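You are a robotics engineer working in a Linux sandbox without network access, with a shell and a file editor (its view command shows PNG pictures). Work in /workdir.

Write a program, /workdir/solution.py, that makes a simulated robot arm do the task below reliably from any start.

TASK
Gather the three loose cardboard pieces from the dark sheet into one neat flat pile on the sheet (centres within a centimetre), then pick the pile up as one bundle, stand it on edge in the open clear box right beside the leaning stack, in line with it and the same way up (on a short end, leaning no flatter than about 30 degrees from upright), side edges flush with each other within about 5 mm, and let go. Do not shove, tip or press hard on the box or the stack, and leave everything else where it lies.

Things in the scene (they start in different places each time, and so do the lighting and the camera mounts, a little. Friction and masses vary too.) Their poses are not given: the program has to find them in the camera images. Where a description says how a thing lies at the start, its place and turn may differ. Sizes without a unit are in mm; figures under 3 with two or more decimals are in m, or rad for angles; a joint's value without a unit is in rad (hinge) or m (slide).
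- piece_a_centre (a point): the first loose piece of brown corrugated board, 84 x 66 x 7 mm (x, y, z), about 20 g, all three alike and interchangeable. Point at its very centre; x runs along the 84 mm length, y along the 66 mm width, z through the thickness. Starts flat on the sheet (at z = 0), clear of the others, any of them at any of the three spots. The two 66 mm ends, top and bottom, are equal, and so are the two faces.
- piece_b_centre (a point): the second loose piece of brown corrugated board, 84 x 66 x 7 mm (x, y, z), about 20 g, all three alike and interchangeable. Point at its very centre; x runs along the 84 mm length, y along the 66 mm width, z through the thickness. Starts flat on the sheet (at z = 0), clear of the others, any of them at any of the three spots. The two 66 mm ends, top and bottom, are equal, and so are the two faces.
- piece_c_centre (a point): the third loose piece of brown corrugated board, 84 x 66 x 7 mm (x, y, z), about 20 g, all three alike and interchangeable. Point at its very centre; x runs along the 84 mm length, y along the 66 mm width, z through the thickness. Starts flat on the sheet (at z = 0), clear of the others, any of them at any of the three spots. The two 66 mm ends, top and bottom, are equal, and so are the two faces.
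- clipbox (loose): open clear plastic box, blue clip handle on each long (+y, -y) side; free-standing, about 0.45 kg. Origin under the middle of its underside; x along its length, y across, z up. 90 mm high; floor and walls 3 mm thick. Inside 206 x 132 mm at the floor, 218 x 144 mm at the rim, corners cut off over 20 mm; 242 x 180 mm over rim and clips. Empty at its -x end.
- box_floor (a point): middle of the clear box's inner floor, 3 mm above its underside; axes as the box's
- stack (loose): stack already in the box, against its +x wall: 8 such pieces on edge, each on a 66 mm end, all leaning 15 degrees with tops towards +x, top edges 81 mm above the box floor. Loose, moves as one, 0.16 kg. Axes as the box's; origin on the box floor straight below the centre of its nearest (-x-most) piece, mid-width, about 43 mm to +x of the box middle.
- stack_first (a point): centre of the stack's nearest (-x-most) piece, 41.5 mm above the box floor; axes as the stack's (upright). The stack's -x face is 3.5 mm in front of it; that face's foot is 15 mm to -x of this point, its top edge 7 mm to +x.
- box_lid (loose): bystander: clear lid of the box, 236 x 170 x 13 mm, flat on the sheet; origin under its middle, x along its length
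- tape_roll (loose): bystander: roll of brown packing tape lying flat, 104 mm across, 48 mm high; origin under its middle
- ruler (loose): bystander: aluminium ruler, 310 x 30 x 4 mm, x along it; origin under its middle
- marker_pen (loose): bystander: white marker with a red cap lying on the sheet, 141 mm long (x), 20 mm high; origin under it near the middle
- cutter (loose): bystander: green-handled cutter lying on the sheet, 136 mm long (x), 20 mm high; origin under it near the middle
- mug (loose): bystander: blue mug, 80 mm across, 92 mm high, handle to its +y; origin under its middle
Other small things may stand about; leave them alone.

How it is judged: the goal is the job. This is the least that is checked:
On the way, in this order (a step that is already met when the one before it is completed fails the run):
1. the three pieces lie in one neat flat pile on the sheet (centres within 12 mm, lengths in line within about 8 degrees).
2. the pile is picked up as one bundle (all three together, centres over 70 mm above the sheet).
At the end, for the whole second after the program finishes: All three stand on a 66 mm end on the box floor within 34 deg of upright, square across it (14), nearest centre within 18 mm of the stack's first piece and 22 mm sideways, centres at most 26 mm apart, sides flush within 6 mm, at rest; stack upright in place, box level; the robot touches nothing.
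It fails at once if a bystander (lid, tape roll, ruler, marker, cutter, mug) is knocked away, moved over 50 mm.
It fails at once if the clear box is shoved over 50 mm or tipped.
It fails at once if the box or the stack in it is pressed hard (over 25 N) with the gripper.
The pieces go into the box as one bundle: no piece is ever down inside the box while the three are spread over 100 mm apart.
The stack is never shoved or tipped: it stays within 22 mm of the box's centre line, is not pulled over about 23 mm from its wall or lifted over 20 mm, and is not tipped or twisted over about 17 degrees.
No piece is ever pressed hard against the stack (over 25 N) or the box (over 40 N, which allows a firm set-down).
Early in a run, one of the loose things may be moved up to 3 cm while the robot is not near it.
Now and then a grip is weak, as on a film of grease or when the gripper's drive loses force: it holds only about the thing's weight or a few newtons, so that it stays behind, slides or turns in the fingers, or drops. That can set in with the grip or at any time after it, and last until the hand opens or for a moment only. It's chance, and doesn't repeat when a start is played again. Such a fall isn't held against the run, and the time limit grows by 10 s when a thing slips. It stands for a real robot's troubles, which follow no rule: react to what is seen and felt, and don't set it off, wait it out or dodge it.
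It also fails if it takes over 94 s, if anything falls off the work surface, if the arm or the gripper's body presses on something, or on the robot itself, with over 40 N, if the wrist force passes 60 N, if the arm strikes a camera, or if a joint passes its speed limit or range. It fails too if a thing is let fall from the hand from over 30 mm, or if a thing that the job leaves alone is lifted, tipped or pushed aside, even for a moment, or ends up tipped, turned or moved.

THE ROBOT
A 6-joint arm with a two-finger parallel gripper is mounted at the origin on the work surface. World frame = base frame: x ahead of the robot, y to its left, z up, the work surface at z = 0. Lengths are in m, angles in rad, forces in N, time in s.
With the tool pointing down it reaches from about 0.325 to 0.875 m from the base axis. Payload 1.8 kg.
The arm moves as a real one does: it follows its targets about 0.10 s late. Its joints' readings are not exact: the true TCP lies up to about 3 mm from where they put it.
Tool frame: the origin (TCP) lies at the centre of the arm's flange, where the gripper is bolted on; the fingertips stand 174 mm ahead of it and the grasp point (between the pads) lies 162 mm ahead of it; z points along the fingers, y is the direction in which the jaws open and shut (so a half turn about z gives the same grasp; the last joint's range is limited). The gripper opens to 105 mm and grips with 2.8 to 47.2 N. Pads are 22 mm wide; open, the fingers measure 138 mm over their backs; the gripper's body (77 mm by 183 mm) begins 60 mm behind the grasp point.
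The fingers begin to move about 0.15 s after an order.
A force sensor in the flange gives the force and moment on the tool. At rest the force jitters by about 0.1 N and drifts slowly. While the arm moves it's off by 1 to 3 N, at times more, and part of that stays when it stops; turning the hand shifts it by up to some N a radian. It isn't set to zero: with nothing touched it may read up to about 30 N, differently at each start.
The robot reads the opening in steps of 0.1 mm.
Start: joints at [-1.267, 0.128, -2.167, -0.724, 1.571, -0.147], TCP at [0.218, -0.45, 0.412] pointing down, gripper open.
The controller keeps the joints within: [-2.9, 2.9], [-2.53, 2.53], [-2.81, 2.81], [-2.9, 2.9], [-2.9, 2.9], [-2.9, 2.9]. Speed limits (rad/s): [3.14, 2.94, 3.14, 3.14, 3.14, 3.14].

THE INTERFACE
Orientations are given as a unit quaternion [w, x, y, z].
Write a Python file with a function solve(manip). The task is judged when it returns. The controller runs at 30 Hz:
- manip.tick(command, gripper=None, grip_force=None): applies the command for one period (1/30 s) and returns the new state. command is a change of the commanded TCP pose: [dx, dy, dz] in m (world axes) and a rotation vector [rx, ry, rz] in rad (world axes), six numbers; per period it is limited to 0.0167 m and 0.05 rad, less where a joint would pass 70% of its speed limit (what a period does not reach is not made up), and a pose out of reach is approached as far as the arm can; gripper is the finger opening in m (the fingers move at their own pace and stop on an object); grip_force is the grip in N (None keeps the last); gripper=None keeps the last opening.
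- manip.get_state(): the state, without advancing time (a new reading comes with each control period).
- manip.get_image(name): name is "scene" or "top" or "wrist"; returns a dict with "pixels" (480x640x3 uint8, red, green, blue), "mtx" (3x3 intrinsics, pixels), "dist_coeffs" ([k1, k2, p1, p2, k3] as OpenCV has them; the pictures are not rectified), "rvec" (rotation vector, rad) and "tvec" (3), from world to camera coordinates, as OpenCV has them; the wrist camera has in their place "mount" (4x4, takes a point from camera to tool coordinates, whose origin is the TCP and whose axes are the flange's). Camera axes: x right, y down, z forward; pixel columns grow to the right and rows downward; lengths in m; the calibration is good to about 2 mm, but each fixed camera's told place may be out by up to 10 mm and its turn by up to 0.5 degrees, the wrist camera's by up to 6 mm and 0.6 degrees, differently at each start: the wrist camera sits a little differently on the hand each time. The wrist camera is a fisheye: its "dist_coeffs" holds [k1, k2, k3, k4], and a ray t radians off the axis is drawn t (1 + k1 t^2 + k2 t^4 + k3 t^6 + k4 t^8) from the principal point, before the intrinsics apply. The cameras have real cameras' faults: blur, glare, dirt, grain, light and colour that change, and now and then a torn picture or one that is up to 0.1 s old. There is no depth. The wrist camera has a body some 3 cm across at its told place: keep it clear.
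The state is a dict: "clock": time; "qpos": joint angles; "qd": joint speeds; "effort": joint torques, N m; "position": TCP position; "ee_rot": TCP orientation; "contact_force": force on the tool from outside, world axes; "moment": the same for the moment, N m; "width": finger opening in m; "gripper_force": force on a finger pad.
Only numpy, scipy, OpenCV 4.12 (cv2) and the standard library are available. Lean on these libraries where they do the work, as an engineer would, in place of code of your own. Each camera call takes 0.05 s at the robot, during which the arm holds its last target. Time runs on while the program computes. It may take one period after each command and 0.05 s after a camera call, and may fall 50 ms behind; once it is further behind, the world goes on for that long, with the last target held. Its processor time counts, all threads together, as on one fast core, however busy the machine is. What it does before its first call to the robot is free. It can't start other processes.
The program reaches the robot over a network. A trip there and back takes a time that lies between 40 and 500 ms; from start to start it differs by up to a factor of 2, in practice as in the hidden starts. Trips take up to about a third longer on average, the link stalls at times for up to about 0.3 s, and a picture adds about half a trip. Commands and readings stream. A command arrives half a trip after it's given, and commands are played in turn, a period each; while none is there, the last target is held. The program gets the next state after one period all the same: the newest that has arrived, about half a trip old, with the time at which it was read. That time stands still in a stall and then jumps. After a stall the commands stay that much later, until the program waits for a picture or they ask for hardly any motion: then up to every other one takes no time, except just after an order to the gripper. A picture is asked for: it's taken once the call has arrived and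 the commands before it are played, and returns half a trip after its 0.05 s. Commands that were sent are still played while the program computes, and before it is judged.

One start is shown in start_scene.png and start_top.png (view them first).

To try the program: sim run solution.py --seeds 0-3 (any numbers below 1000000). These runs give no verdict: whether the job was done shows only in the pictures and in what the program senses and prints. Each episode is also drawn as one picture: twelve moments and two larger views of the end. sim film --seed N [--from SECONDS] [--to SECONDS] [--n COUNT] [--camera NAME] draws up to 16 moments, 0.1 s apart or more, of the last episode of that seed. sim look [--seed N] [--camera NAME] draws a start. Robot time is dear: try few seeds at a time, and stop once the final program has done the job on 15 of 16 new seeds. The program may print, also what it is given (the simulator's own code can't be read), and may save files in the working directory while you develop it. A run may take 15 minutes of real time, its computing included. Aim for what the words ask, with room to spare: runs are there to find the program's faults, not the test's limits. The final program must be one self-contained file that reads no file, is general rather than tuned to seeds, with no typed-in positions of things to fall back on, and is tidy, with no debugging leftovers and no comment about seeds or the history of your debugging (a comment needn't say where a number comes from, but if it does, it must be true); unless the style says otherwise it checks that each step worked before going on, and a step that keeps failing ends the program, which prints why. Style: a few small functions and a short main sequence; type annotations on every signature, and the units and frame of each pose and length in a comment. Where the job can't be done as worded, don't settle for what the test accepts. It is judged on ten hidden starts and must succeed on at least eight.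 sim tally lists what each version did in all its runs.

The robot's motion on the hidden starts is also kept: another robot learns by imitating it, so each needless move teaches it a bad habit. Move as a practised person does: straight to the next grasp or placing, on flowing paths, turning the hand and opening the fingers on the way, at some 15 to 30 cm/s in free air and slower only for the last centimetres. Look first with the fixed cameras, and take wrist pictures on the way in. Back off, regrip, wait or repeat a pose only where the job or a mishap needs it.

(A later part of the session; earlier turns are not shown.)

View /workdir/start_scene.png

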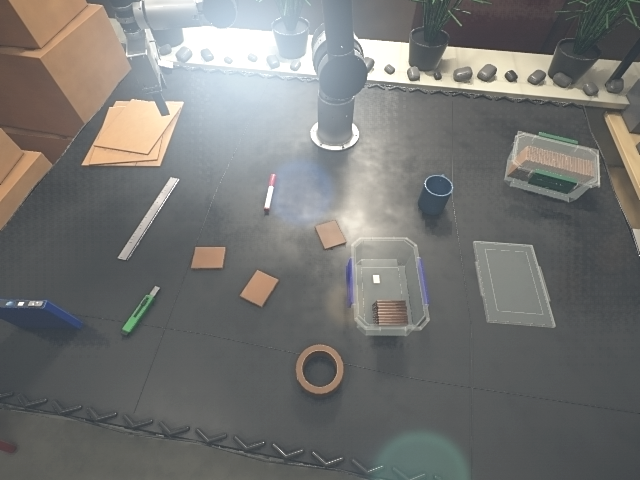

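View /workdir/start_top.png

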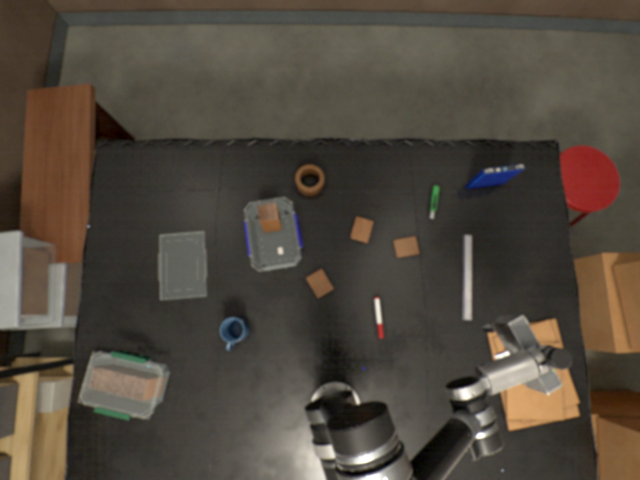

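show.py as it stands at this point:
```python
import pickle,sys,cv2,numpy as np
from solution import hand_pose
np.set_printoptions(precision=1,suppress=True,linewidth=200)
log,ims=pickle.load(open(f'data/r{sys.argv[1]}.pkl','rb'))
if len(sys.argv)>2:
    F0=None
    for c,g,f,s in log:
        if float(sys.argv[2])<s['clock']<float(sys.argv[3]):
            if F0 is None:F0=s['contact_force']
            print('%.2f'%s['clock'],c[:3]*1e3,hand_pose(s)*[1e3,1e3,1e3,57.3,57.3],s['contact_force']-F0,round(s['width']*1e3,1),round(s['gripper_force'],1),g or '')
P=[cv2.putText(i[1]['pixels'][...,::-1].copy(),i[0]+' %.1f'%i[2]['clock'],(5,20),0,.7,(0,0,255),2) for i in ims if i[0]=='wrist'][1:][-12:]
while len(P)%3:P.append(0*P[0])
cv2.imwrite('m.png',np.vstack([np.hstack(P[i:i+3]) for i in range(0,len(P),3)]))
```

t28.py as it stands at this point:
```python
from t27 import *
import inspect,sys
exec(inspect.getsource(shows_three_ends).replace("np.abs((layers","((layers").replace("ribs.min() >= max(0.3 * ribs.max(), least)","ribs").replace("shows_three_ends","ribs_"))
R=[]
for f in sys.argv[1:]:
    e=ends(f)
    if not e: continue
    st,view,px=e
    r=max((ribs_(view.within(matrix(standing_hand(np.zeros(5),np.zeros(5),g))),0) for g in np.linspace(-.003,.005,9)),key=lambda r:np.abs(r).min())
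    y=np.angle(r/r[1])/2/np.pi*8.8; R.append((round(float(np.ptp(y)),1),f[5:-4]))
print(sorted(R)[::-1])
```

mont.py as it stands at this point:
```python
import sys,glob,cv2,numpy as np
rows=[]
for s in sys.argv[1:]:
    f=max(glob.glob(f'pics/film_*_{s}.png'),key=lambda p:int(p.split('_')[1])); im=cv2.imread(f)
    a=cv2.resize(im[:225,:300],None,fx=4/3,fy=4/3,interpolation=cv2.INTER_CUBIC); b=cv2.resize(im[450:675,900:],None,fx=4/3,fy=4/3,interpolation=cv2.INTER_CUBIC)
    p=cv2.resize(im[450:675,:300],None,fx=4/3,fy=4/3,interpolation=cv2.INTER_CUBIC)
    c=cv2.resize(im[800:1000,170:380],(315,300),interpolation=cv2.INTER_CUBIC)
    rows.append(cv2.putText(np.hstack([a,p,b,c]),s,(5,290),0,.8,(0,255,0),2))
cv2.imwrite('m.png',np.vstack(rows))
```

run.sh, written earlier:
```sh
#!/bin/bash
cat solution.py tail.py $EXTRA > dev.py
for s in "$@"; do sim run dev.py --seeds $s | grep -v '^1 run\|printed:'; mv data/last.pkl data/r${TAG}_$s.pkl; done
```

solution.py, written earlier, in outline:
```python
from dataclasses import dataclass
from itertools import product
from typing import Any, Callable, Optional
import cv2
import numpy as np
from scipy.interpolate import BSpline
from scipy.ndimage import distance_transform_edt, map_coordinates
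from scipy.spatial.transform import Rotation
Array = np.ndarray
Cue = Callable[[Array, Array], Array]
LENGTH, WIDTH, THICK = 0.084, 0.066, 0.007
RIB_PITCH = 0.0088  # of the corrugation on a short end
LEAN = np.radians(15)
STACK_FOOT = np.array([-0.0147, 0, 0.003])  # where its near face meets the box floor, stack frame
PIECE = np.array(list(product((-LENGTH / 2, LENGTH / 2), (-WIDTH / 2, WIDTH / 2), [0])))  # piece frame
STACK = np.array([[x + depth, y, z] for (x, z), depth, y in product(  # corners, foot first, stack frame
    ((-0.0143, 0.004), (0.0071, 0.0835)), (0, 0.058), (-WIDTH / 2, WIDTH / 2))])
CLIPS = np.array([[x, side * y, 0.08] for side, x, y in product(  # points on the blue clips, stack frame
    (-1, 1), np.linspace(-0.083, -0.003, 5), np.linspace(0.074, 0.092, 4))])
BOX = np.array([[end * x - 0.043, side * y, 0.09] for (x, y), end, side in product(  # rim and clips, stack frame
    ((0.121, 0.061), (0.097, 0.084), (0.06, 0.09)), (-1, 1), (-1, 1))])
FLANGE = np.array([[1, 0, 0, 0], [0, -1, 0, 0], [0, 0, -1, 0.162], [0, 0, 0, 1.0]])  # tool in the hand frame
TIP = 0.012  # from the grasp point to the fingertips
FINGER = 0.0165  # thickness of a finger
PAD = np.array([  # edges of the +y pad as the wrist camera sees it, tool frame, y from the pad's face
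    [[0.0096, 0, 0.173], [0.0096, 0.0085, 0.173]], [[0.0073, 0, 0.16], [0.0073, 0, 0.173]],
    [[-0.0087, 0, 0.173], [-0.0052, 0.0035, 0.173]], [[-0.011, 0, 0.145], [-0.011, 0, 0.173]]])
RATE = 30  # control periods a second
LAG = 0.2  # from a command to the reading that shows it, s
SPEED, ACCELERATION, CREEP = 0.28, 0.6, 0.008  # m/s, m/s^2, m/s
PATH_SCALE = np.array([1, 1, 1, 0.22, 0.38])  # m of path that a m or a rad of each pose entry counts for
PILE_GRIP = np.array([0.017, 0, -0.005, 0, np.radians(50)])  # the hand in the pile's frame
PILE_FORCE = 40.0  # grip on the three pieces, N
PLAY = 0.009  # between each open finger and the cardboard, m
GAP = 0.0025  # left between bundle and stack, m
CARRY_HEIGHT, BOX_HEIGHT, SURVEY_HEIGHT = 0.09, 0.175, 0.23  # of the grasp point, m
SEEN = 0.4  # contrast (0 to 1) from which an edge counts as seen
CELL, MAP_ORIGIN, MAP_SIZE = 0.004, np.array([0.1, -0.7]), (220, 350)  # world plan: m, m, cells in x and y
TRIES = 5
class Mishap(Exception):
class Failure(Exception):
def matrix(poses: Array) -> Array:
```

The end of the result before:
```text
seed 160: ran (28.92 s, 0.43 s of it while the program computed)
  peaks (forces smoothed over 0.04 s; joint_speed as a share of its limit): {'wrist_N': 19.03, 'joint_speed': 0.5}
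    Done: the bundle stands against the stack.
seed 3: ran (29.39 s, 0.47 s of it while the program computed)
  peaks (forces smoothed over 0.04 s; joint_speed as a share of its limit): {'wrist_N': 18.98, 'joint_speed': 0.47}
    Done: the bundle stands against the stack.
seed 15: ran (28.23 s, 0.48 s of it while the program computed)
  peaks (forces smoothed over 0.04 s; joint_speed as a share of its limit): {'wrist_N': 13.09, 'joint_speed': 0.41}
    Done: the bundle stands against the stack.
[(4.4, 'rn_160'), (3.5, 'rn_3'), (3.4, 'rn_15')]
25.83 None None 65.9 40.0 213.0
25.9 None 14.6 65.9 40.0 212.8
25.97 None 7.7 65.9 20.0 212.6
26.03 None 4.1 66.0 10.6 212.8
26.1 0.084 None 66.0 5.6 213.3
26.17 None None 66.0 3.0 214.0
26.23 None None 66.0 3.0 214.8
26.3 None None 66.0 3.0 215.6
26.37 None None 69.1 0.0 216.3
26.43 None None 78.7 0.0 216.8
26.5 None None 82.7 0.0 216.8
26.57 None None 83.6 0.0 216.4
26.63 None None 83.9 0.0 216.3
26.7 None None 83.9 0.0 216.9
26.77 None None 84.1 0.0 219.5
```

```bash
cd /workdir && sim film --seed 160 --from 25.6 --to 27.1 --n 16 --camera wrist; python - <<'E'
import pickle,numpy as np
from solution import *
for t in('n_160','n_3','n_15','_8','_226','_115','_0','_13','_2'):
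    log,_=pickle.load(open(f'data/r{t}.pkl','rb')); i=max(k for k,l in enumerate(log) if l[1] is not None)
    H=np.array([hand_pose(l[3]) for l in log[i-25:i+20]]); W=np.array([l[3]['width'] for l in log[i-25:i+20]]); F=np.array([l[3]['contact_force'] for l in log[i-25:i+20]])
    j=np.argmax(W>.0665); k=H[:j,2].argmin()
    print(t,'rise before release',round((H[j,2]-H[k,2])*1e3,1),'force',(F[k]-F[0]).round(1),'xy drift',((H[j,:2]-H[k,:2])*1e3).round(1), 'step',max(round(l[0][2]*1e3,1) for l in log[i-12:i]))
E
```

```text
picture: /workdir/pics/part_6_160.png
n_160 rise before release 3.8 force [-1.5 -0.5  2.4] xy drift [1.1 0.4] step 4.9
n_3 rise before release 3.9 force [ 0.5 -1.4  1.9] xy drift [1.  0.6] step 5.0
n_15 rise before release 3.5 force [ 0.  -0.   1.6] xy drift [1.1 0.2] step 4.5
_8 rise before release 0.9 force [-1.9 -0.8  5.2] xy drift [0.2 0.1] step 4.6
_226 rise before release 0.9 force [-1.3 -0.9  5.2] xy drift [ 0.2 -0.1] step 5.2
_115 rise before release -0.1 force [-1.6 -1.6 11.2] xy drift [-0.1  0. ] step 4.8
_0 rise before release 1.5 force [-0.6 -1.2  6. ] xy drift [0.5 0.2] step 4.9
_13 rise before release 1.0 force [-1.3 -1.5  5.3] xy drift [0.3 0.2] step 4.8
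_2 rise before release 0.9 force [-0.4 -1.9  5.7] xy drift [0.3 0.1] step 4.7
```

View /workdir/pics/part_6_160.png

```bash
cd /workdir && grep -n -A18 "^def set_down" solution.py; grep -n -A15 "def lower" solution.py; python show.py n_160 24.6 26.9
```

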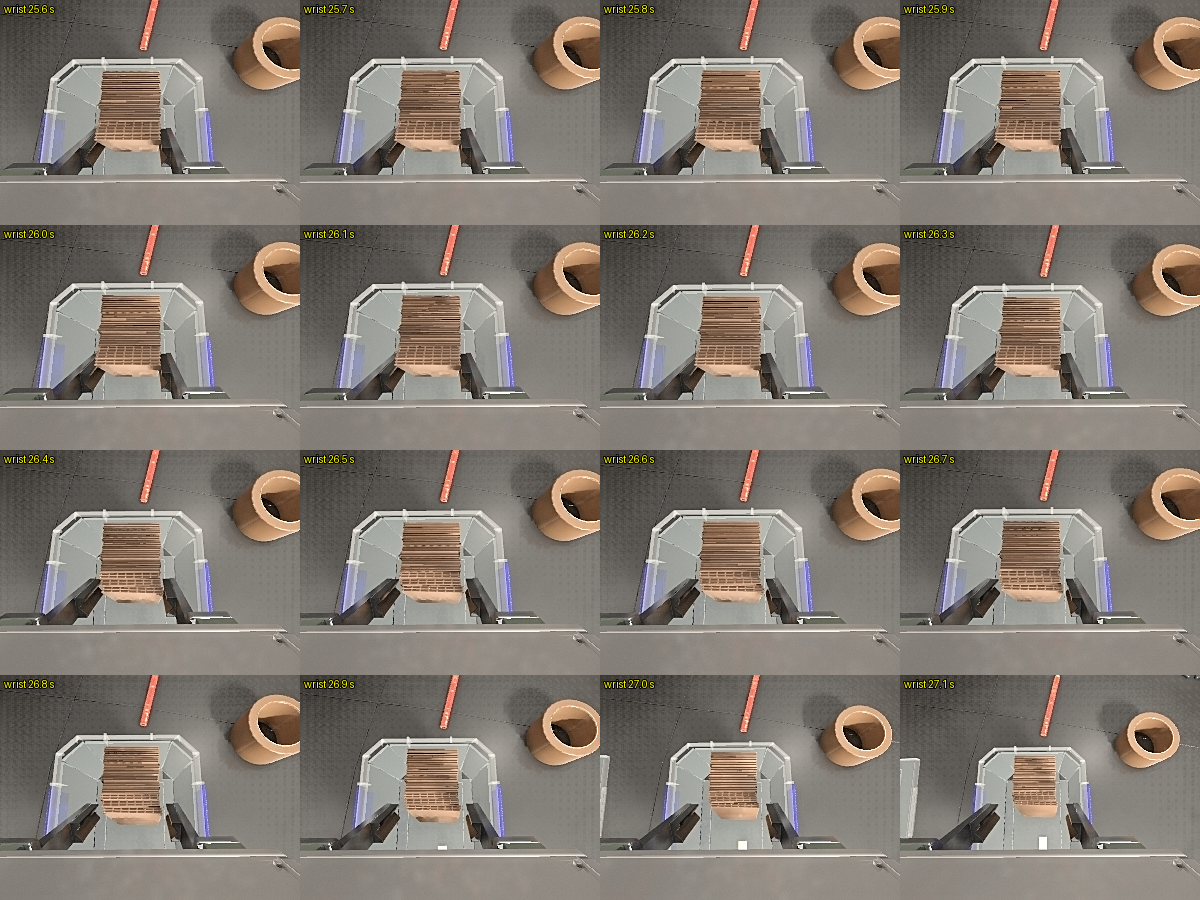

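```text
862:def set_down(arm: Arm, scene: Scene, grip: Array) -> None:
863-    """Lower the bundle along the stack to the box floor, let go, and rise out of the box."""
864-    hand = up(standing_hand(scene.stack, grip, GAP), arm.sheet)
865-    try:
866-        arm.move(at_height(hand, BOX_HEIGHT - 0.03), up(hand, 0.04), up(hand, 0.005), end_speed=CREEP, bump=8)
867-        arm.lower(hand[2] - 0.005)
868-    except Mishap as mishap:
869-        if arm.gripped_at is not None:
870-            arm.move(at_height(arm.pose, BOX_HEIGHT))
871-            raise
872-        print(f"In the box, {mishap}.")
873-    for grip_force in np.geomspace(PILE_FORCE / 2, 3, 7):  # squeezed pieces spring sideways if let go at once
874-        arm.step(arm.pose, grip=grip_force)
875-    arm.open()
876-    arm.wait(0.35)
877-    arm.move(at_height(compose(arm.pose, np.array([0, 0, 0.05, 0, 0])), BOX_HEIGHT - 0.02))
878-
879-
880-def check_standing(eyes: Eyes, scene: Scene) -> None:
213:    def lower(self, lowest: float, speed: float = CREEP) -> Optional[float]:
214-        """Creep down to the height `lowest` (m); on a touch, ease off and return the height of it."""
215-        forces = []
216-        for _ in range(3 * RATE):
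217-            height = hand_pose(self.state)[2]
218-            forces.append(self.state["contact_force"][2])
219-            if forces[-1] - np.median(forces[-12:]) > 2.5:
220-                self.step(at_height(self.pose, height + 0.0018))
221-                return height
222-            if height < lowest + LAG * speed:
223-                return None
224-            # The target stays close to the hand, which bounds the force whatever the delay.
225-            self.step(at_height(self.pose, min(self.pose[2], max(self.pose[2] - speed / RATE, height - 0.0035))))
226-        raise Mishap("the hand is stuck on its way down")
227-
228-    def open(self, size: Optional[float] = None) -> None:
24.73 [ 0.   0.  -1.2] [569.1 264.1  80.3   9.  -24.7] [0. 0. 0.] 65.9 40.0 
24.77 [ 0.  0. -1.] [568.9 263.7  78.5   9.  -24.6] [0.5 0.  0.3] 65.9 40.0 
24.80 [ 0.   0.  -0.8] [569.2 263.3  78.3   8.9 -24.6] [ 0.3 -0.5  1.4] 65.9 40.0 
24.83 [ 0.   0.  -0.6] [570.1 263.   79.2   8.9 -24.9] [0.2 0.1 1.6] 65.9 40.0 
24.87 [ 0.   0.  -0.5] [571.1 262.7  80.    8.8 -25.1] [-0.   0.   1.9] 65.9 40.0 
24.90 [ 0.   0.  -0.5] [572.  262.4  80.1   8.7 -25.3] [ 0.1 -0.5  2.5] 65.9 40.0 
24.93 [ 0.   0.  -0.3] [572.5 262.1  79.4   8.7 -25.4] [ 0.7 -0.   2.9] 65.9 40.0 
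24.97 [ 0.   0.  -0.3] [572.7 261.7  78.    8.7 -25.4] [-0.1  0.1  2.4] 65.9 40.0 
25.00 [0. 0. 0.] [572.7 261.3  76.4   8.6 -25.3] [ 0.7 -0.7  2. ] 65.9 40.0 
25.03 [0. 0. 0.] [572.5 260.9  74.7   8.6 -25.3] [ 0.3 -0.8  1.9] 65.9 40.0 
25.07 [0. 0. 0.] [572.4 260.6  73.2   8.6 -25.2] [ 1.  -0.3  1.6] 65.9 40.0 
25.10 [0. 0. 0.] [572.3 260.3  72.    8.6 -25.1] [ 0.3 -0.2  1.9] 65.9 40.0 
25.13 [ 0.   0.  -0.3] [572.2 260.2  71.1   8.6 -25.1] [ 0.5 -0.6  1.9] 65.9 40.0 
25.17 [ 0.   0.  -0.3] [572.2 260.   70.5   8.6 -25.1] [ 0.9 -0.6  2.3] 65.9 40.0 
25.20 [ 0.   0.  -0.3] [572.2 260.   70.1   8.6 -25.1] [ 0.1 -0.8  2.6] 65.9 40.0 
25.23 [ 0.   0.  -0.3] [572.2 259.9  69.9   8.6 -25.1] [ 0.2 -0.6  2. ] 65.9 40.0 
25.27 [ 0.   0.  -0.3] [572.3 259.9  69.9   8.6 -25.1] [ 0.5 -0.3  2.4] 65.9 40.0 
25.30 [ 0.   0.  -0.3] [572.4 259.9  69.9   8.6 -25.1] [ 0.3 -0.2  2.5] 65.9 40.0 
25.33 [ 0.   0.  -0.3] [572.5 259.9  70.    8.6 -25.1] [ 0.1 -0.5  2.6] 65.9 40.0 
25.37 [ 0.   0.  -0.3] [572.5 259.9  70.    8.6 -25.2] [ 0.  -0.5  2.7] 65.9 40.0 
25.40 [ 0.   0.  -0.3] [572.6 260.   69.9   8.6 -25.2] [ 0.1 -0.6  2.4] 65.9 40.0 
25.43 [ 0.   0.  -0.2] [572.6 260.   69.6   8.6 -25.2] [ 0.1 -0.6  2.4] 65.9 40.0 
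25.47 [ 0.   0.  -0.2] [572.6 259.9  69.3   8.6 -25.2] [ 0.3 -0.6  2.6] 65.9 40.0 
25.50 [ 0.   0.  -0.3] [572.6 259.9  69.    8.6 -25.2] [0.5 0.1 2.5] 65.9 40.0 
25.53 [ 0.   0.  -0.3] [572.5 259.9  68.6   8.6 -25.2] [ 0.6 -0.3  2.1] 65.9 40.0 
25.57 [ 0.   0.  -0.3] [572.5 259.9  68.2   8.6 -25.1] [ 0.  -0.   2.7] 65.9 40.0 
25.60 [ 0.   0.  -0.3] [572.4 259.9  67.8   8.6 -25.1] [-0.7 -0.5  2.9] 65.9 40.0 
25.63 [ 0.   0.  -0.3] [572.4 259.8  67.4   8.6 -25.1] [-0.7 -0.5  2.5] 65.9 40.0 
25.67 [ 0.   0.  -0.3] [572.3 259.8  67.2   8.6 -25.1] [-0.9 -0.2  3.1] 65.9 40.0 
25.70 [ 0.   0.  -0.3] [572.3 259.8  66.9   8.6 -25.1] [-1.4 -0.5  2.6] 65.9 40.0 
25.73 [ 0.   0.  -0.3] [572.3 259.8  66.7   8.6 -25.1] [-2.  -0.3  3.9] 65.9 40.0 
25.77 [ 0.   0.  -0.3] [572.4 259.9  66.6   8.6 -25.2] [-2.3 -0.4  4.8] 65.9 40.0 
25.80 [ 0.   0.  -0.3] [572.5 259.9  66.5   8.6 -25.2] [-2.1 -0.6  6. ] 65.9 40.0 
25.83 [0.  0.  4.9] [572.6 259.9  66.5   8.6 -25.2] [-2.8 -0.5  6.5] 65.9 40.0 
25.87 [0. 0. 0.] [572.7 260.   66.4   8.6 -25.3] [-2.8 -0.4  7.7] 65.9 40.0 
25.90 [0. 0. 0.] [572.8 260.   66.4   8.6 -25.3] [-2.4 -0.9  8.9] 65.9 40.0 
25.93 [0. 0. 0.] [572.9 260.   66.3   8.6 -25.3] [-2.8 -0.2  9.3] 65.9 40.0 
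25.97 [0. 0. 0.] [572.9 260.1  66.2   8.6 -25.3] [-1.  -0.8  4.8] 65.9 20.0 
26.00 [0. 0. 0.] [572.9 260.1  66.2   8.6 -25.3] [-0.8 -0.5  4.6] 65.9 14.6 
26.03 [0. 0. 0.] [572.9 260.1  66.3   8.6 -25.3] [-0.8 -0.4  1.8] 66.0 10.6 
26.07 [0. 0. 0.] [573.  260.2  66.7   8.6 -25.3] [-0.9 -0.4  2.7] 66.0 7.7 
26.10 [0. 0. 0.] [573.  260.2  66.8   8.6 -25.3] [-0.8 -0.3  2.3] 66.0 5.6 0.084
26.13 [0. 0. 0.] [573.1 260.2  67.1   8.6 -25.3] [-0.5 -0.7  2.2] 66.0 4.1 
26.17 [0. 0. 0.] [573.2 260.2  67.5   8.6 -25.3] [-0.5 -0.3  2. ] 66.0 3.0 
26.20 [0. 0. 0.] [573.4 260.3  67.9   8.6 -25.3] [-1.  -0.4  1.6] 66.0 3.0 
26.23 [0. 0. 0.] [573.5 260.3  68.4   8.6 -25.3] [-1.5 -0.1  2. ] 66.0 3.0 
26.27 [0. 0. 0.] [573.6 260.4  68.8   8.6 -25.3] [-1.4 -0.2  2. ] 66.0 3.0 
26.30 [0. 0. 0.] [573.7 260.4  69.2   8.6 -25.3] [-1.  -0.4  1.4] 66.0 3.0 
26.33 [0. 0. 0.] [573.8 260.4  69.5   8.6 -25.4] [ 0.  -1.   1.9] 66.3 0.0 
26.37 [0. 0. 0.] [574.  260.5  69.9   8.6 -25.4] [-0.1 -0.4  1.9] 69.1 0.0 
26.40 [0. 0. 0.] [574.1 260.5  70.3   8.6 -25.4] [ 0.3 -0.7  2. ] 73.7 0.0 
26.43 [0. 0. 0.] [574.1 260.5  70.5   8.6 -25.4] [ 0.7 -0.6  2.2] 78.7 0.0 
26.47 [-0.1 -0.   0.4] [573.9 260.5  70.5   8.6 -25.4] [-0.1 -0.6  2.3] 81.4 0.0 
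26.50 [-0.2 -0.   0.8] [573.6 260.4  70.4   8.6 -25.4] [ 0.3 -0.9  2.2] 82.7 0.0 
26.53 [-0.4 -0.1  1.5] [573.3 260.2  70.1   8.6 -25.3] [ 0.2 -0.6  1.9] 83.3 0.0 
26.57 [-0.5 -0.1  2.1] [573.1 260.2  69.8   8.6 -25.2] [ 0.1 -0.4  1.8] 83.6 0.0 
26.60 [-0.7 -0.1  2.7] [572.9 260.1  69.7   8.6 -25.2] [-0.4 -0.5  2. ] 83.8 0.0 
26.63 [-0.8 -0.1  3.3] [572.7 260.   69.6   8.6 -25.2] [ 0.  -0.3  1.9] 83.9 0.0 
26.67 [-0.9 -0.1  3.9] [572.4 259.9  69.7   8.6 -25.1] [ 0.3 -0.3  2. ] 83.9 0.0 
26.70 [-1.1 -0.2  4.5] [571.9 259.8  70.2   8.6 -25.1] [ 0.6 -0.4  1.2] 83.9 0.0 
26.73 [-1.2 -0.2  5.1] [571.3 259.6  71.1   8.6 -25. ] [0.9 0.2 1.5] 84.1 0.0 
26.77 [-1.4 -0.2  5.7] [570.7 259.3  72.6   8.6 -24.9] [ 0.1 -0.7  0.8] 84.1 0.0 
26.80 [-1.5 -0.2  6.3] [569.9 259.1  75.    8.6 -24.9] [ 0.4 -0.4  0.9] 84.1 0.0 
26.83 [-1.7 -0.3  6.9] [569.1 258.8  78.2   8.6 -24.9] [0.2 0.  1.6] 84.1 0.0 
26.87 [-1.7 -0.3  6.9] [568.3 258.5  82.1   8.6 -24.9] [0.6 0.  0.7] 84.1 0.0
```

```bash
cd /workdir && python - <<'E'
s=open('solution.py').read()
a='''    for grip_force in np.geomspace(PILE_FORCE / 2, 3, 7):  # squeezed pieces spring sideways if let go at once
        arm.step(arm.pose, grip=grip_force)
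'''
b='''    arm.step(arm.pose, WIDTH + 0.002)  # the pieces settle between the fingers, which keeps them flush
    arm.wait(0.3)
'''
assert a in s
open('solution.py','w').write(s.replace(a,b))
E
TAG=o ./run.sh 160 3 15 | grep 'Stopped\|Done\|ran (\|Try\|peaks'; python t28.py data/ro_*.pkl
```

```text
seed 160: ran (29.09 s, 0.49 s of it while the program computed)
  peaks (forces smoothed over 0.04 s; joint_speed as a share of its limit): {'wrist_N': 19.02, 'joint_speed': 0.5}
    Done: the bundle stands against the stack.
seed 3: ran (29.33 s, 0.47 s of it while the program computed)
  peaks (forces smoothed over 0.04 s; joint_speed as a share of its limit): {'wrist_N': 16.18, 'joint_speed': 0.47}
    Done: the bundle stands against the stack.
seed 15: ran (28.33 s, 0.49 s of it while the program computed)
  peaks (forces smoothed over 0.04 s; joint_speed as a share of its limit): {'wrist_N': 11.74, 'joint_speed': 0.41}
    Done: the bundle stands against the stack.
[(1.0, 'ro_160'), (0.5, 'ro_3'), (0.5, 'ro_15')]
```

```bash
cd /workdir && md5sum solution.py && sim run solution.py --seeds 180-185 | grep -v 'drawn\|printed:' && python mont.py 180 181 182 183 184 185
```

View /workdir/m.png

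```text
f5b6c565d9cd4417d213161edc5d6ce7  solution.py
seed 180: ran (27.04 s, 0.52 s of it while the program computed)
  peaks (forces smoothed over 0.04 s; joint_speed as a share of its limit): {'wrist_N': 14.1, 'joint_speed': 0.5}
    Done: the bundle stands against the stack.
seed 181: ran (57.89 s, 2.79 s of it while the program computed)
  peaks (forces smoothed over 0.04 s; joint_speed as a share of its limit): {'wrist_N': 21.26, 'joint_speed': 0.43}
    Try 1: the grip has gone weak.
    Done: the bundle stands against the stack.
seed 182: ran (35.39 s, 1.11 s of it while the program computed)
  peaks (forces smoothed over 0.04 s; joint_speed as a share of its limit): {'wrist_N': 13.29, 'joint_speed': 0.43}
    Try 1: the cardboard slipped out of the fingers.
    Done: the bundle stands against the stack.
seed 183: ran (30.36 s, 0.47 s of it while the program computed)
  peaks (forces smoothed over 0.04 s; joint_speed as a share of its limit): {'wrist_N': 13.43, 'joint_speed': 0.4}
    Done: the bundle stands against the stack.
seed 184: ran (28.07 s, 0.48 s of it while the program computed)
  peaks (forces smoothed over 0.04 s; joint_speed as a share of its limit): {'wrist_N': 13.68, 'joint_speed': 0.46}
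    Done: the bundle stands against the stack.
seed 185: ran (27.95 s, 0.49 s of it while the program computed)
  peaks (forces smoothed over 0.04 s; joint_speed as a share of its limit): {'wrist_N': 19.14, 'joint_speed': 0.31}
    Done: the bundle stands against the stack.
6 run
```

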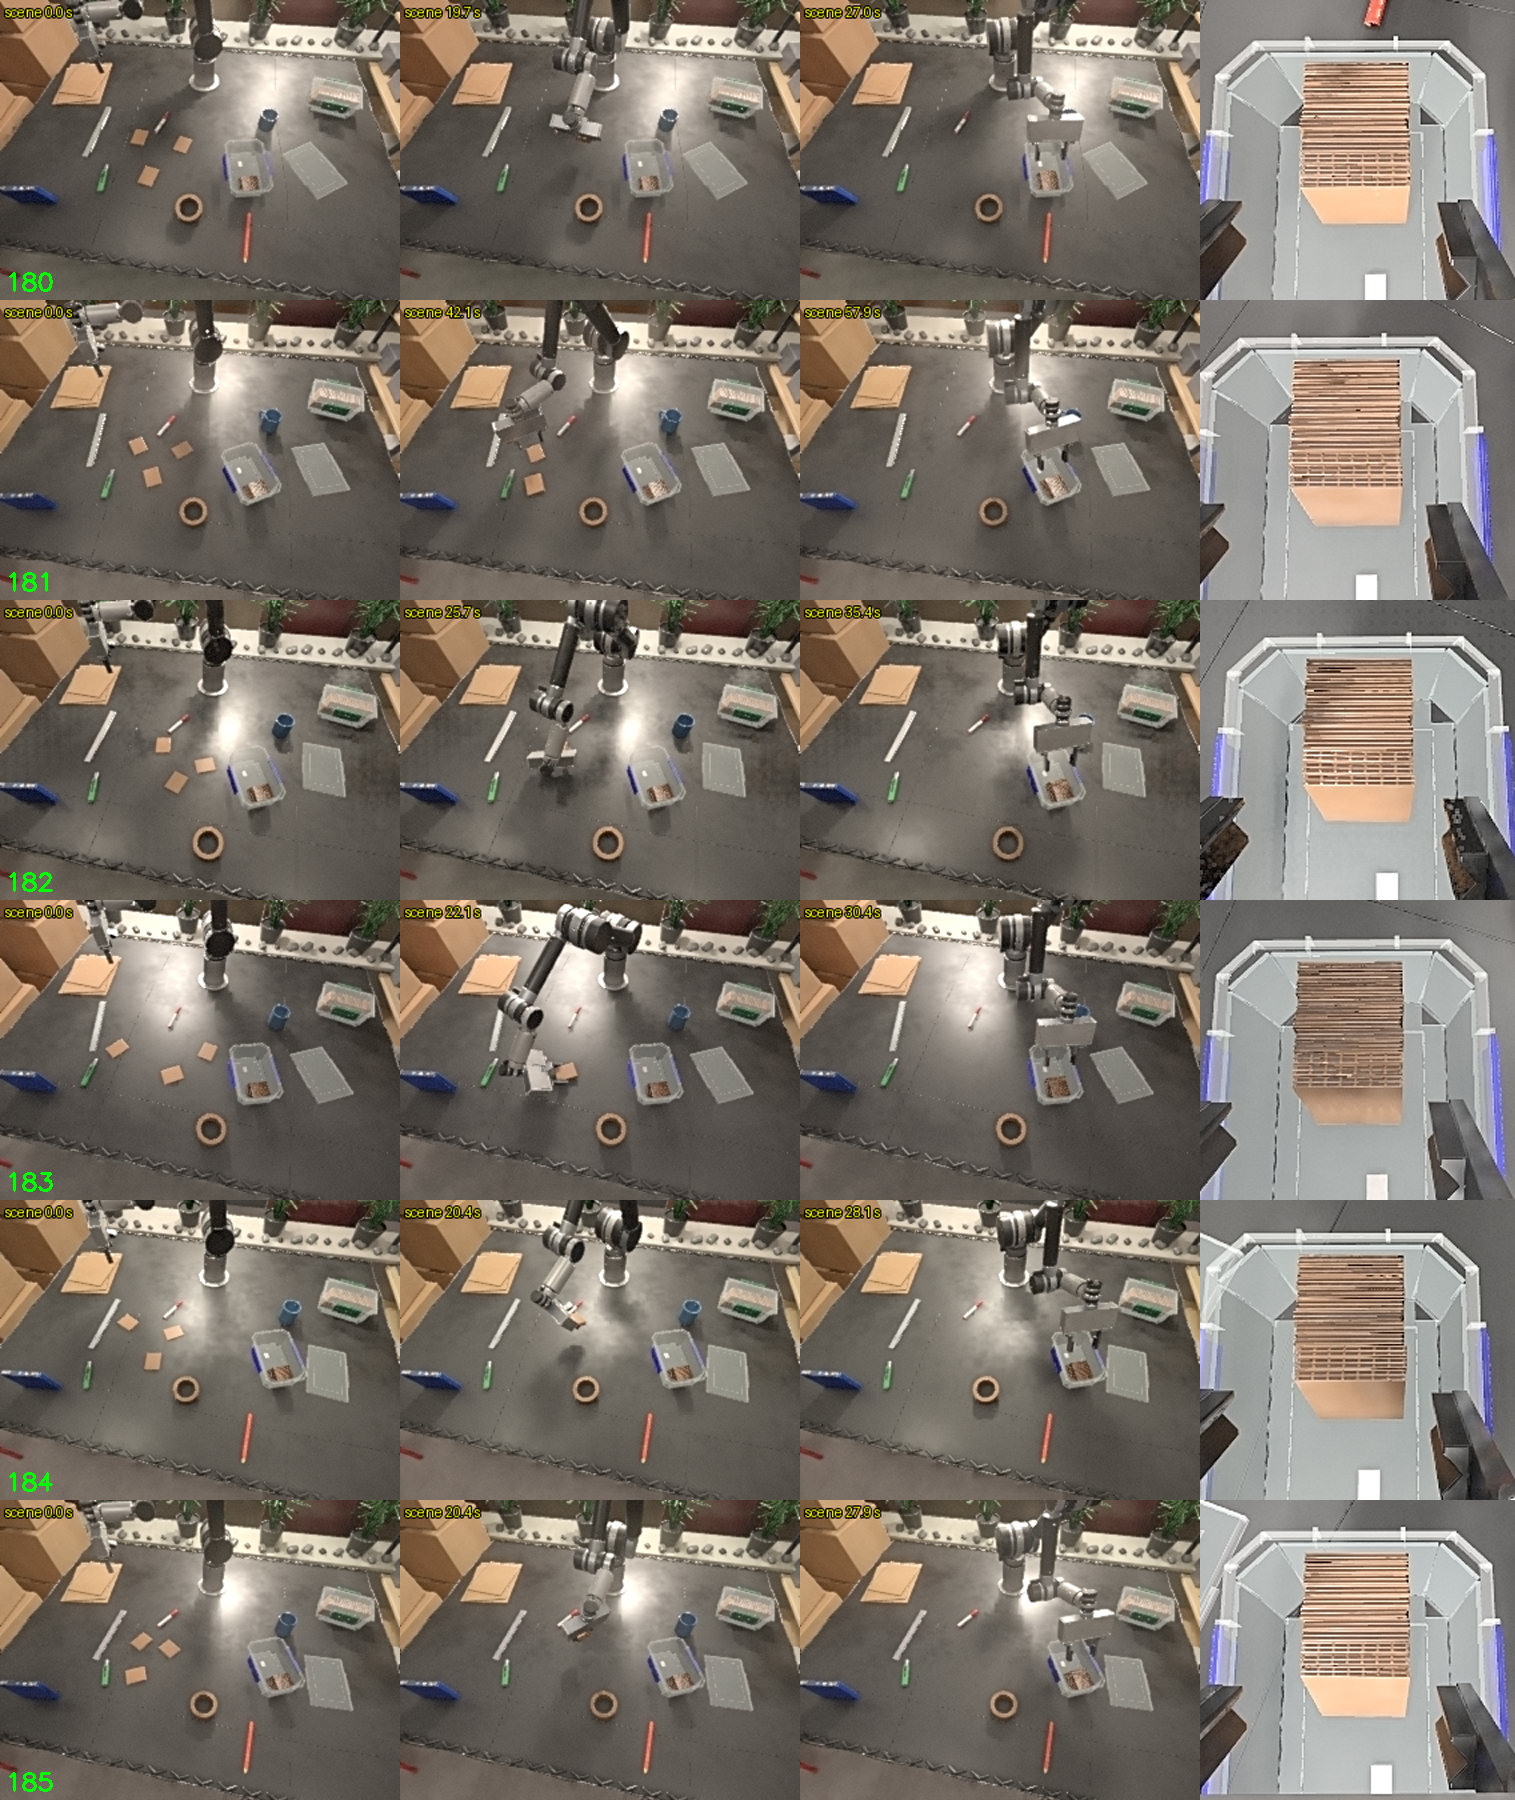

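```bash
cd /workdir && sim run solution.py --seeds 186-190 | grep -v 'drawn\|printed:' && python mont.py 186 187 188 189 190
```

View /workdir/m.png

```text
seed 186: ran (30.51 s, 0.47 s of it while the program computed)
  peaks (forces smoothed over 0.04 s; joint_speed as a share of its limit): {'wrist_N': 11.22, 'joint_speed': 0.43}
    Done: the bundle stands against the stack.
seed 187: ran (27.8 s, 0.51 s of it while the program computed)
  peaks (forces smoothed over 0.04 s; joint_speed as a share of its limit): {'wrist_N': 15.71, 'joint_speed': 0.45}
    Done: the bundle stands against the stack.
seed 188: ran (27.67 s, 0.51 s of it while the program computed)
  peaks (forces smoothed over 0.04 s; joint_speed as a share of its limit): {'wrist_N': 16.93, 'joint_speed': 0.45}
    Done: the bundle stands against the stack.
seed 189: ran (35.82 s, 0.6 s of it while the program computed)
  peaks (forces smoothed over 0.04 s; joint_speed as a share of its limit): {'wrist_N': 15.65, 'joint_speed': 0.43}
    Done: the bundle stands against the stack.
seed 190: ran (33.57 s, 0.58 s of it while the program computed)
  peaks (forces smoothed over 0.04 s; joint_speed as a share of its limit): {'wrist_N': 11.66, 'joint_speed': 0.33}
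    Done: the bundle stands against the stack.
5 run
```

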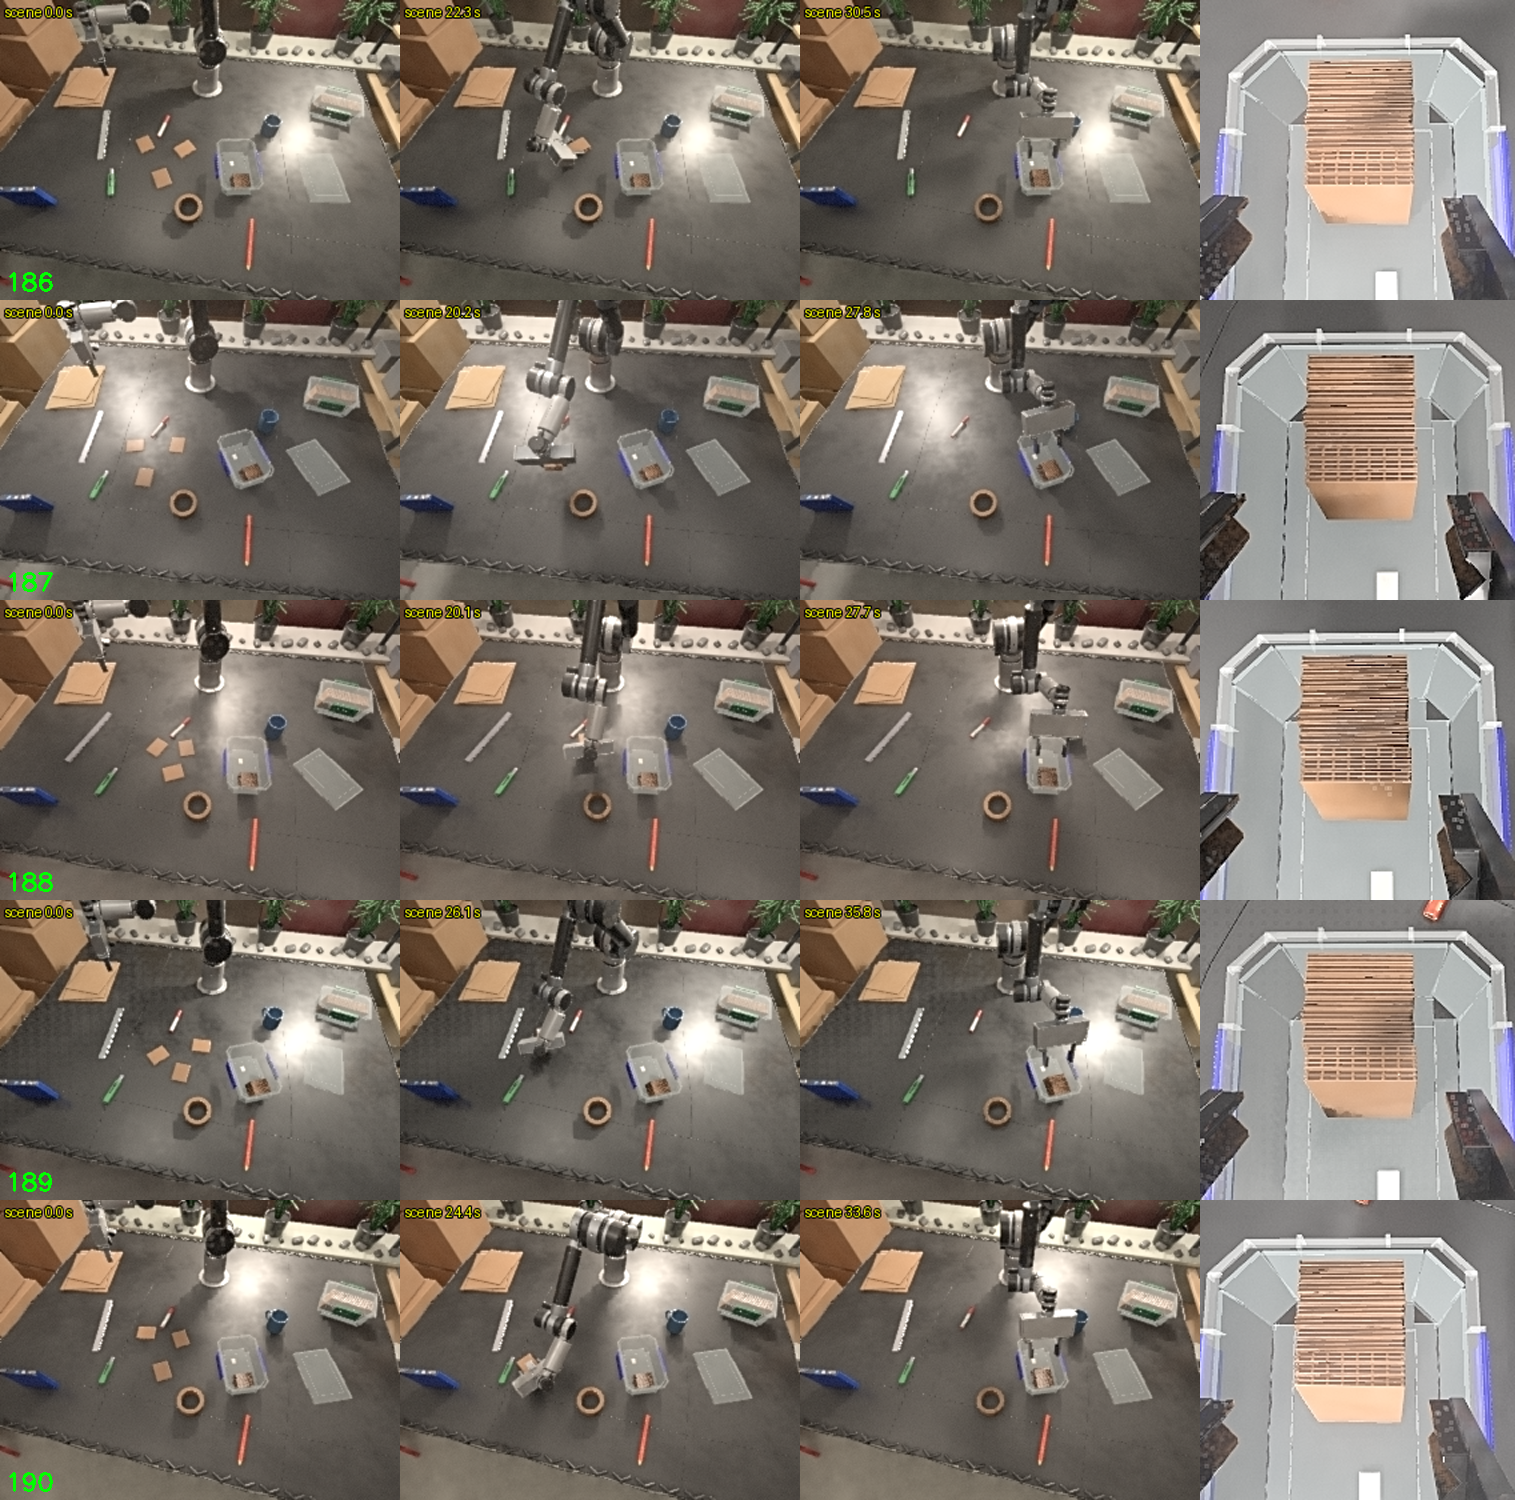

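```bash
cd /workdir && sim run solution.py --seeds 191-195 | grep -v 'drawn\|printed:' && python mont.py 191 192 193 194 195; sim tally | tail -4; md5sum solution.py; awk 'length>120' solution.py
```

View /workdir/m.png

```text
seed 191: ran (28.22 s, 0.52 s of it while the program computed)
  peaks (forces smoothed over 0.04 s; joint_speed as a share of its limit): {'wrist_N': 16.02, 'joint_speed': 0.44}
    Done: the bundle stands against the stack.
seed 192: ran (27.01 s, 0.51 s of it while the program computed)
  peaks (forces smoothed over 0.04 s; joint_speed as a share of its limit): {'wrist_N': 13.23, 'joint_speed': 0.49}
    Done: the bundle stands against the stack.
seed 193: ran (31.82 s, 0.52 s of it while the program computed)
  peaks (forces smoothed over 0.04 s; joint_speed as a share of its limit): {'wrist_N': 14.92, 'joint_speed': 0.42}
    Done: the bundle stands against the stack.
seed 194: ran (30.23 s, 0.53 s of it while the program computed)
  peaks (forces smoothed over 0.04 s; joint_speed as a share of its limit): {'wrist_N': 12.6, 'joint_speed': 0.46}
    Done: the bundle stands against the stack.
seed 195: ran (29.97 s, 0.49 s of it while the program computed)
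  peaks (forces smoothed over 0.04 s; joint_speed as a share of its limit): {'wrist_N': 14.34, 'joint_speed': 0.41}
    Done: the bundle stands against the stack.
5 run
version 34, solution.py: 5 runs, on seeds 171-175; peak wrist force 17 N, highest fall 2 mm, largest shift of a thing to be left alone 0 mm
version 35, dev.py: 3 runs, on seeds 3,15,160; peak wrist force 19 N, highest fall 5 mm, largest shift of a thing to be left alone 1 mm
version 36, dev.py: 3 runs, on seeds 3,15,160; peak wrist force 19 N, highest fall 3 mm, largest shift of a thing to be left alone 0 mm
version 37, solution.py as it stands: 16 runs, on seeds 180-195; peak wrist force 21 N, highest fall 4 mm, largest shift of a thing to be left alone 0 mm
f5b6c565d9cd4417d213161edc5d6ce7  solution.py
```

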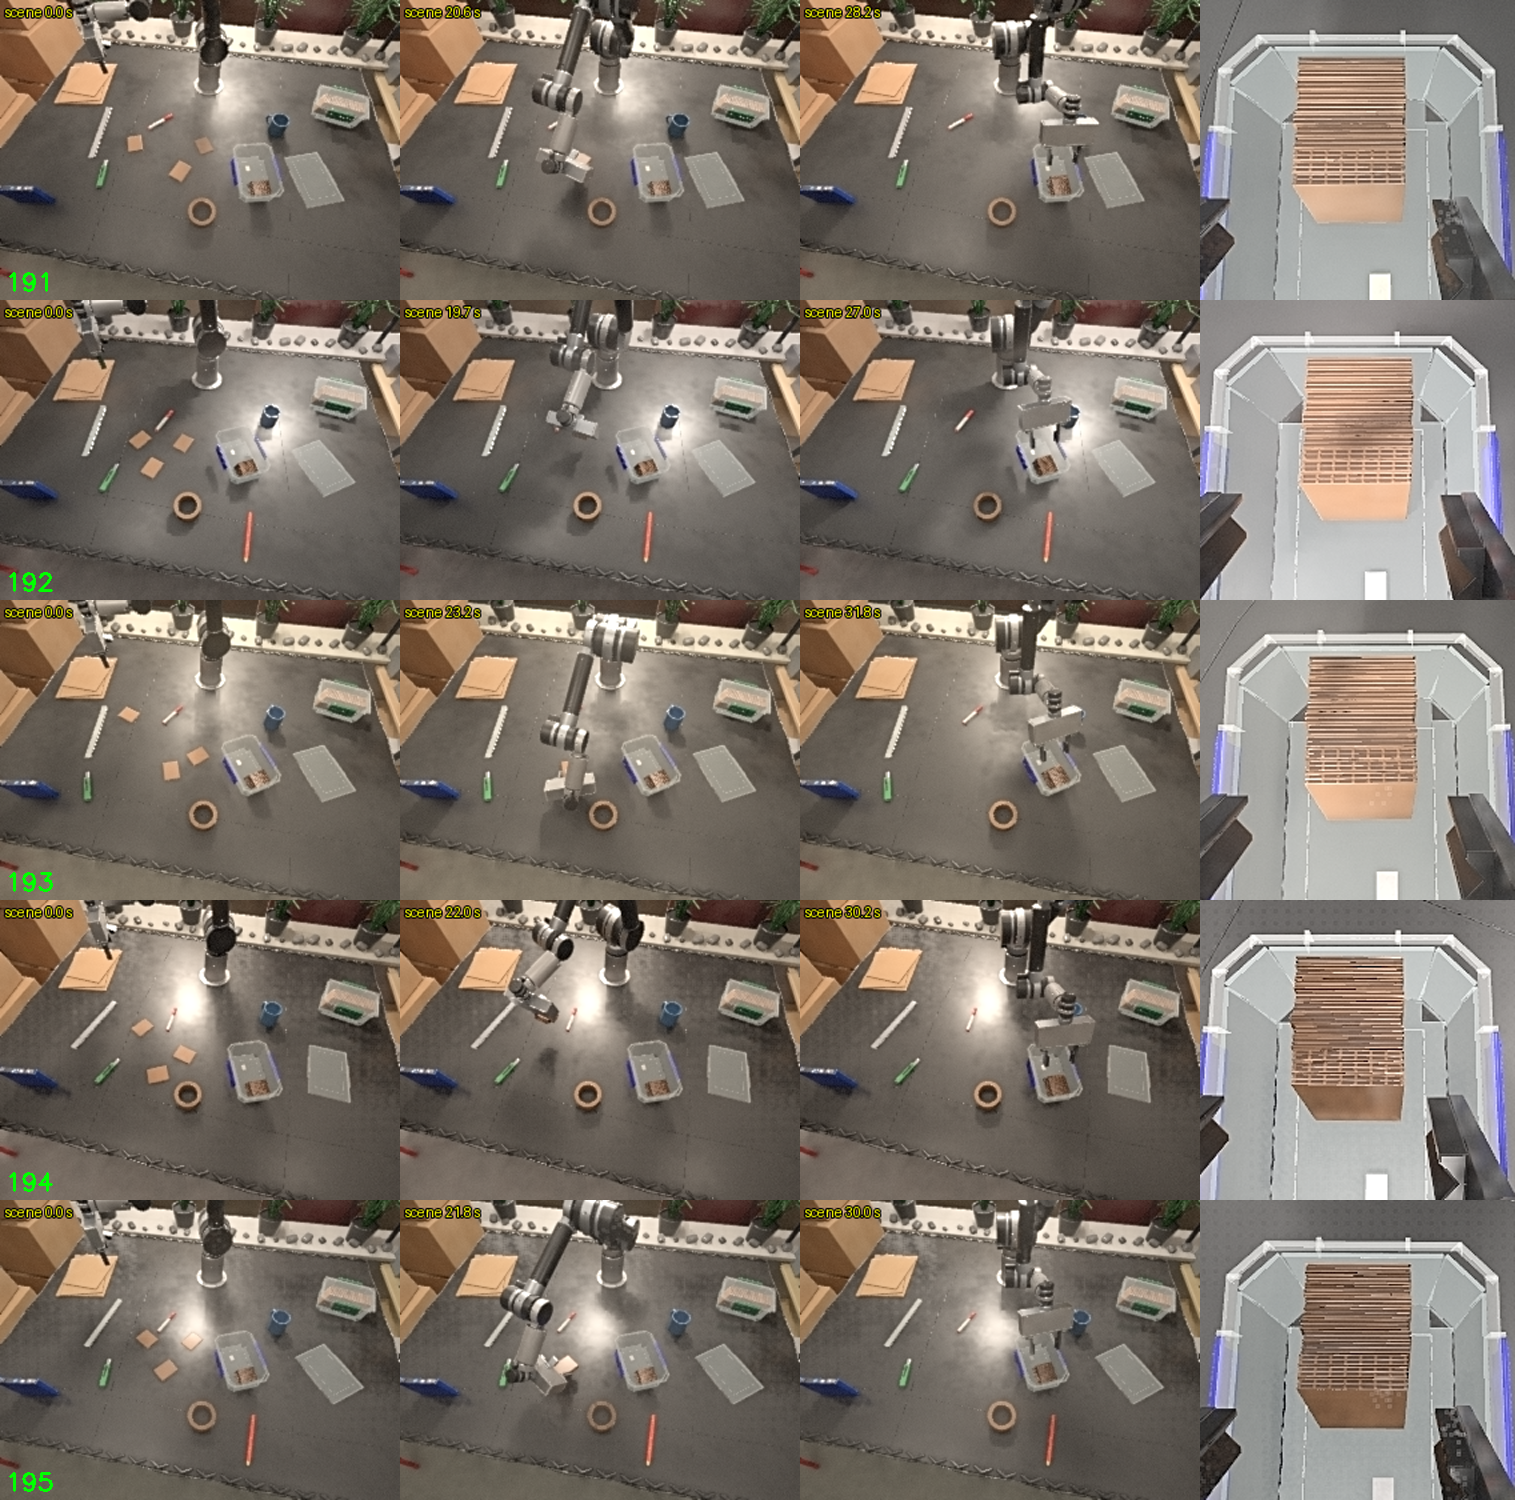

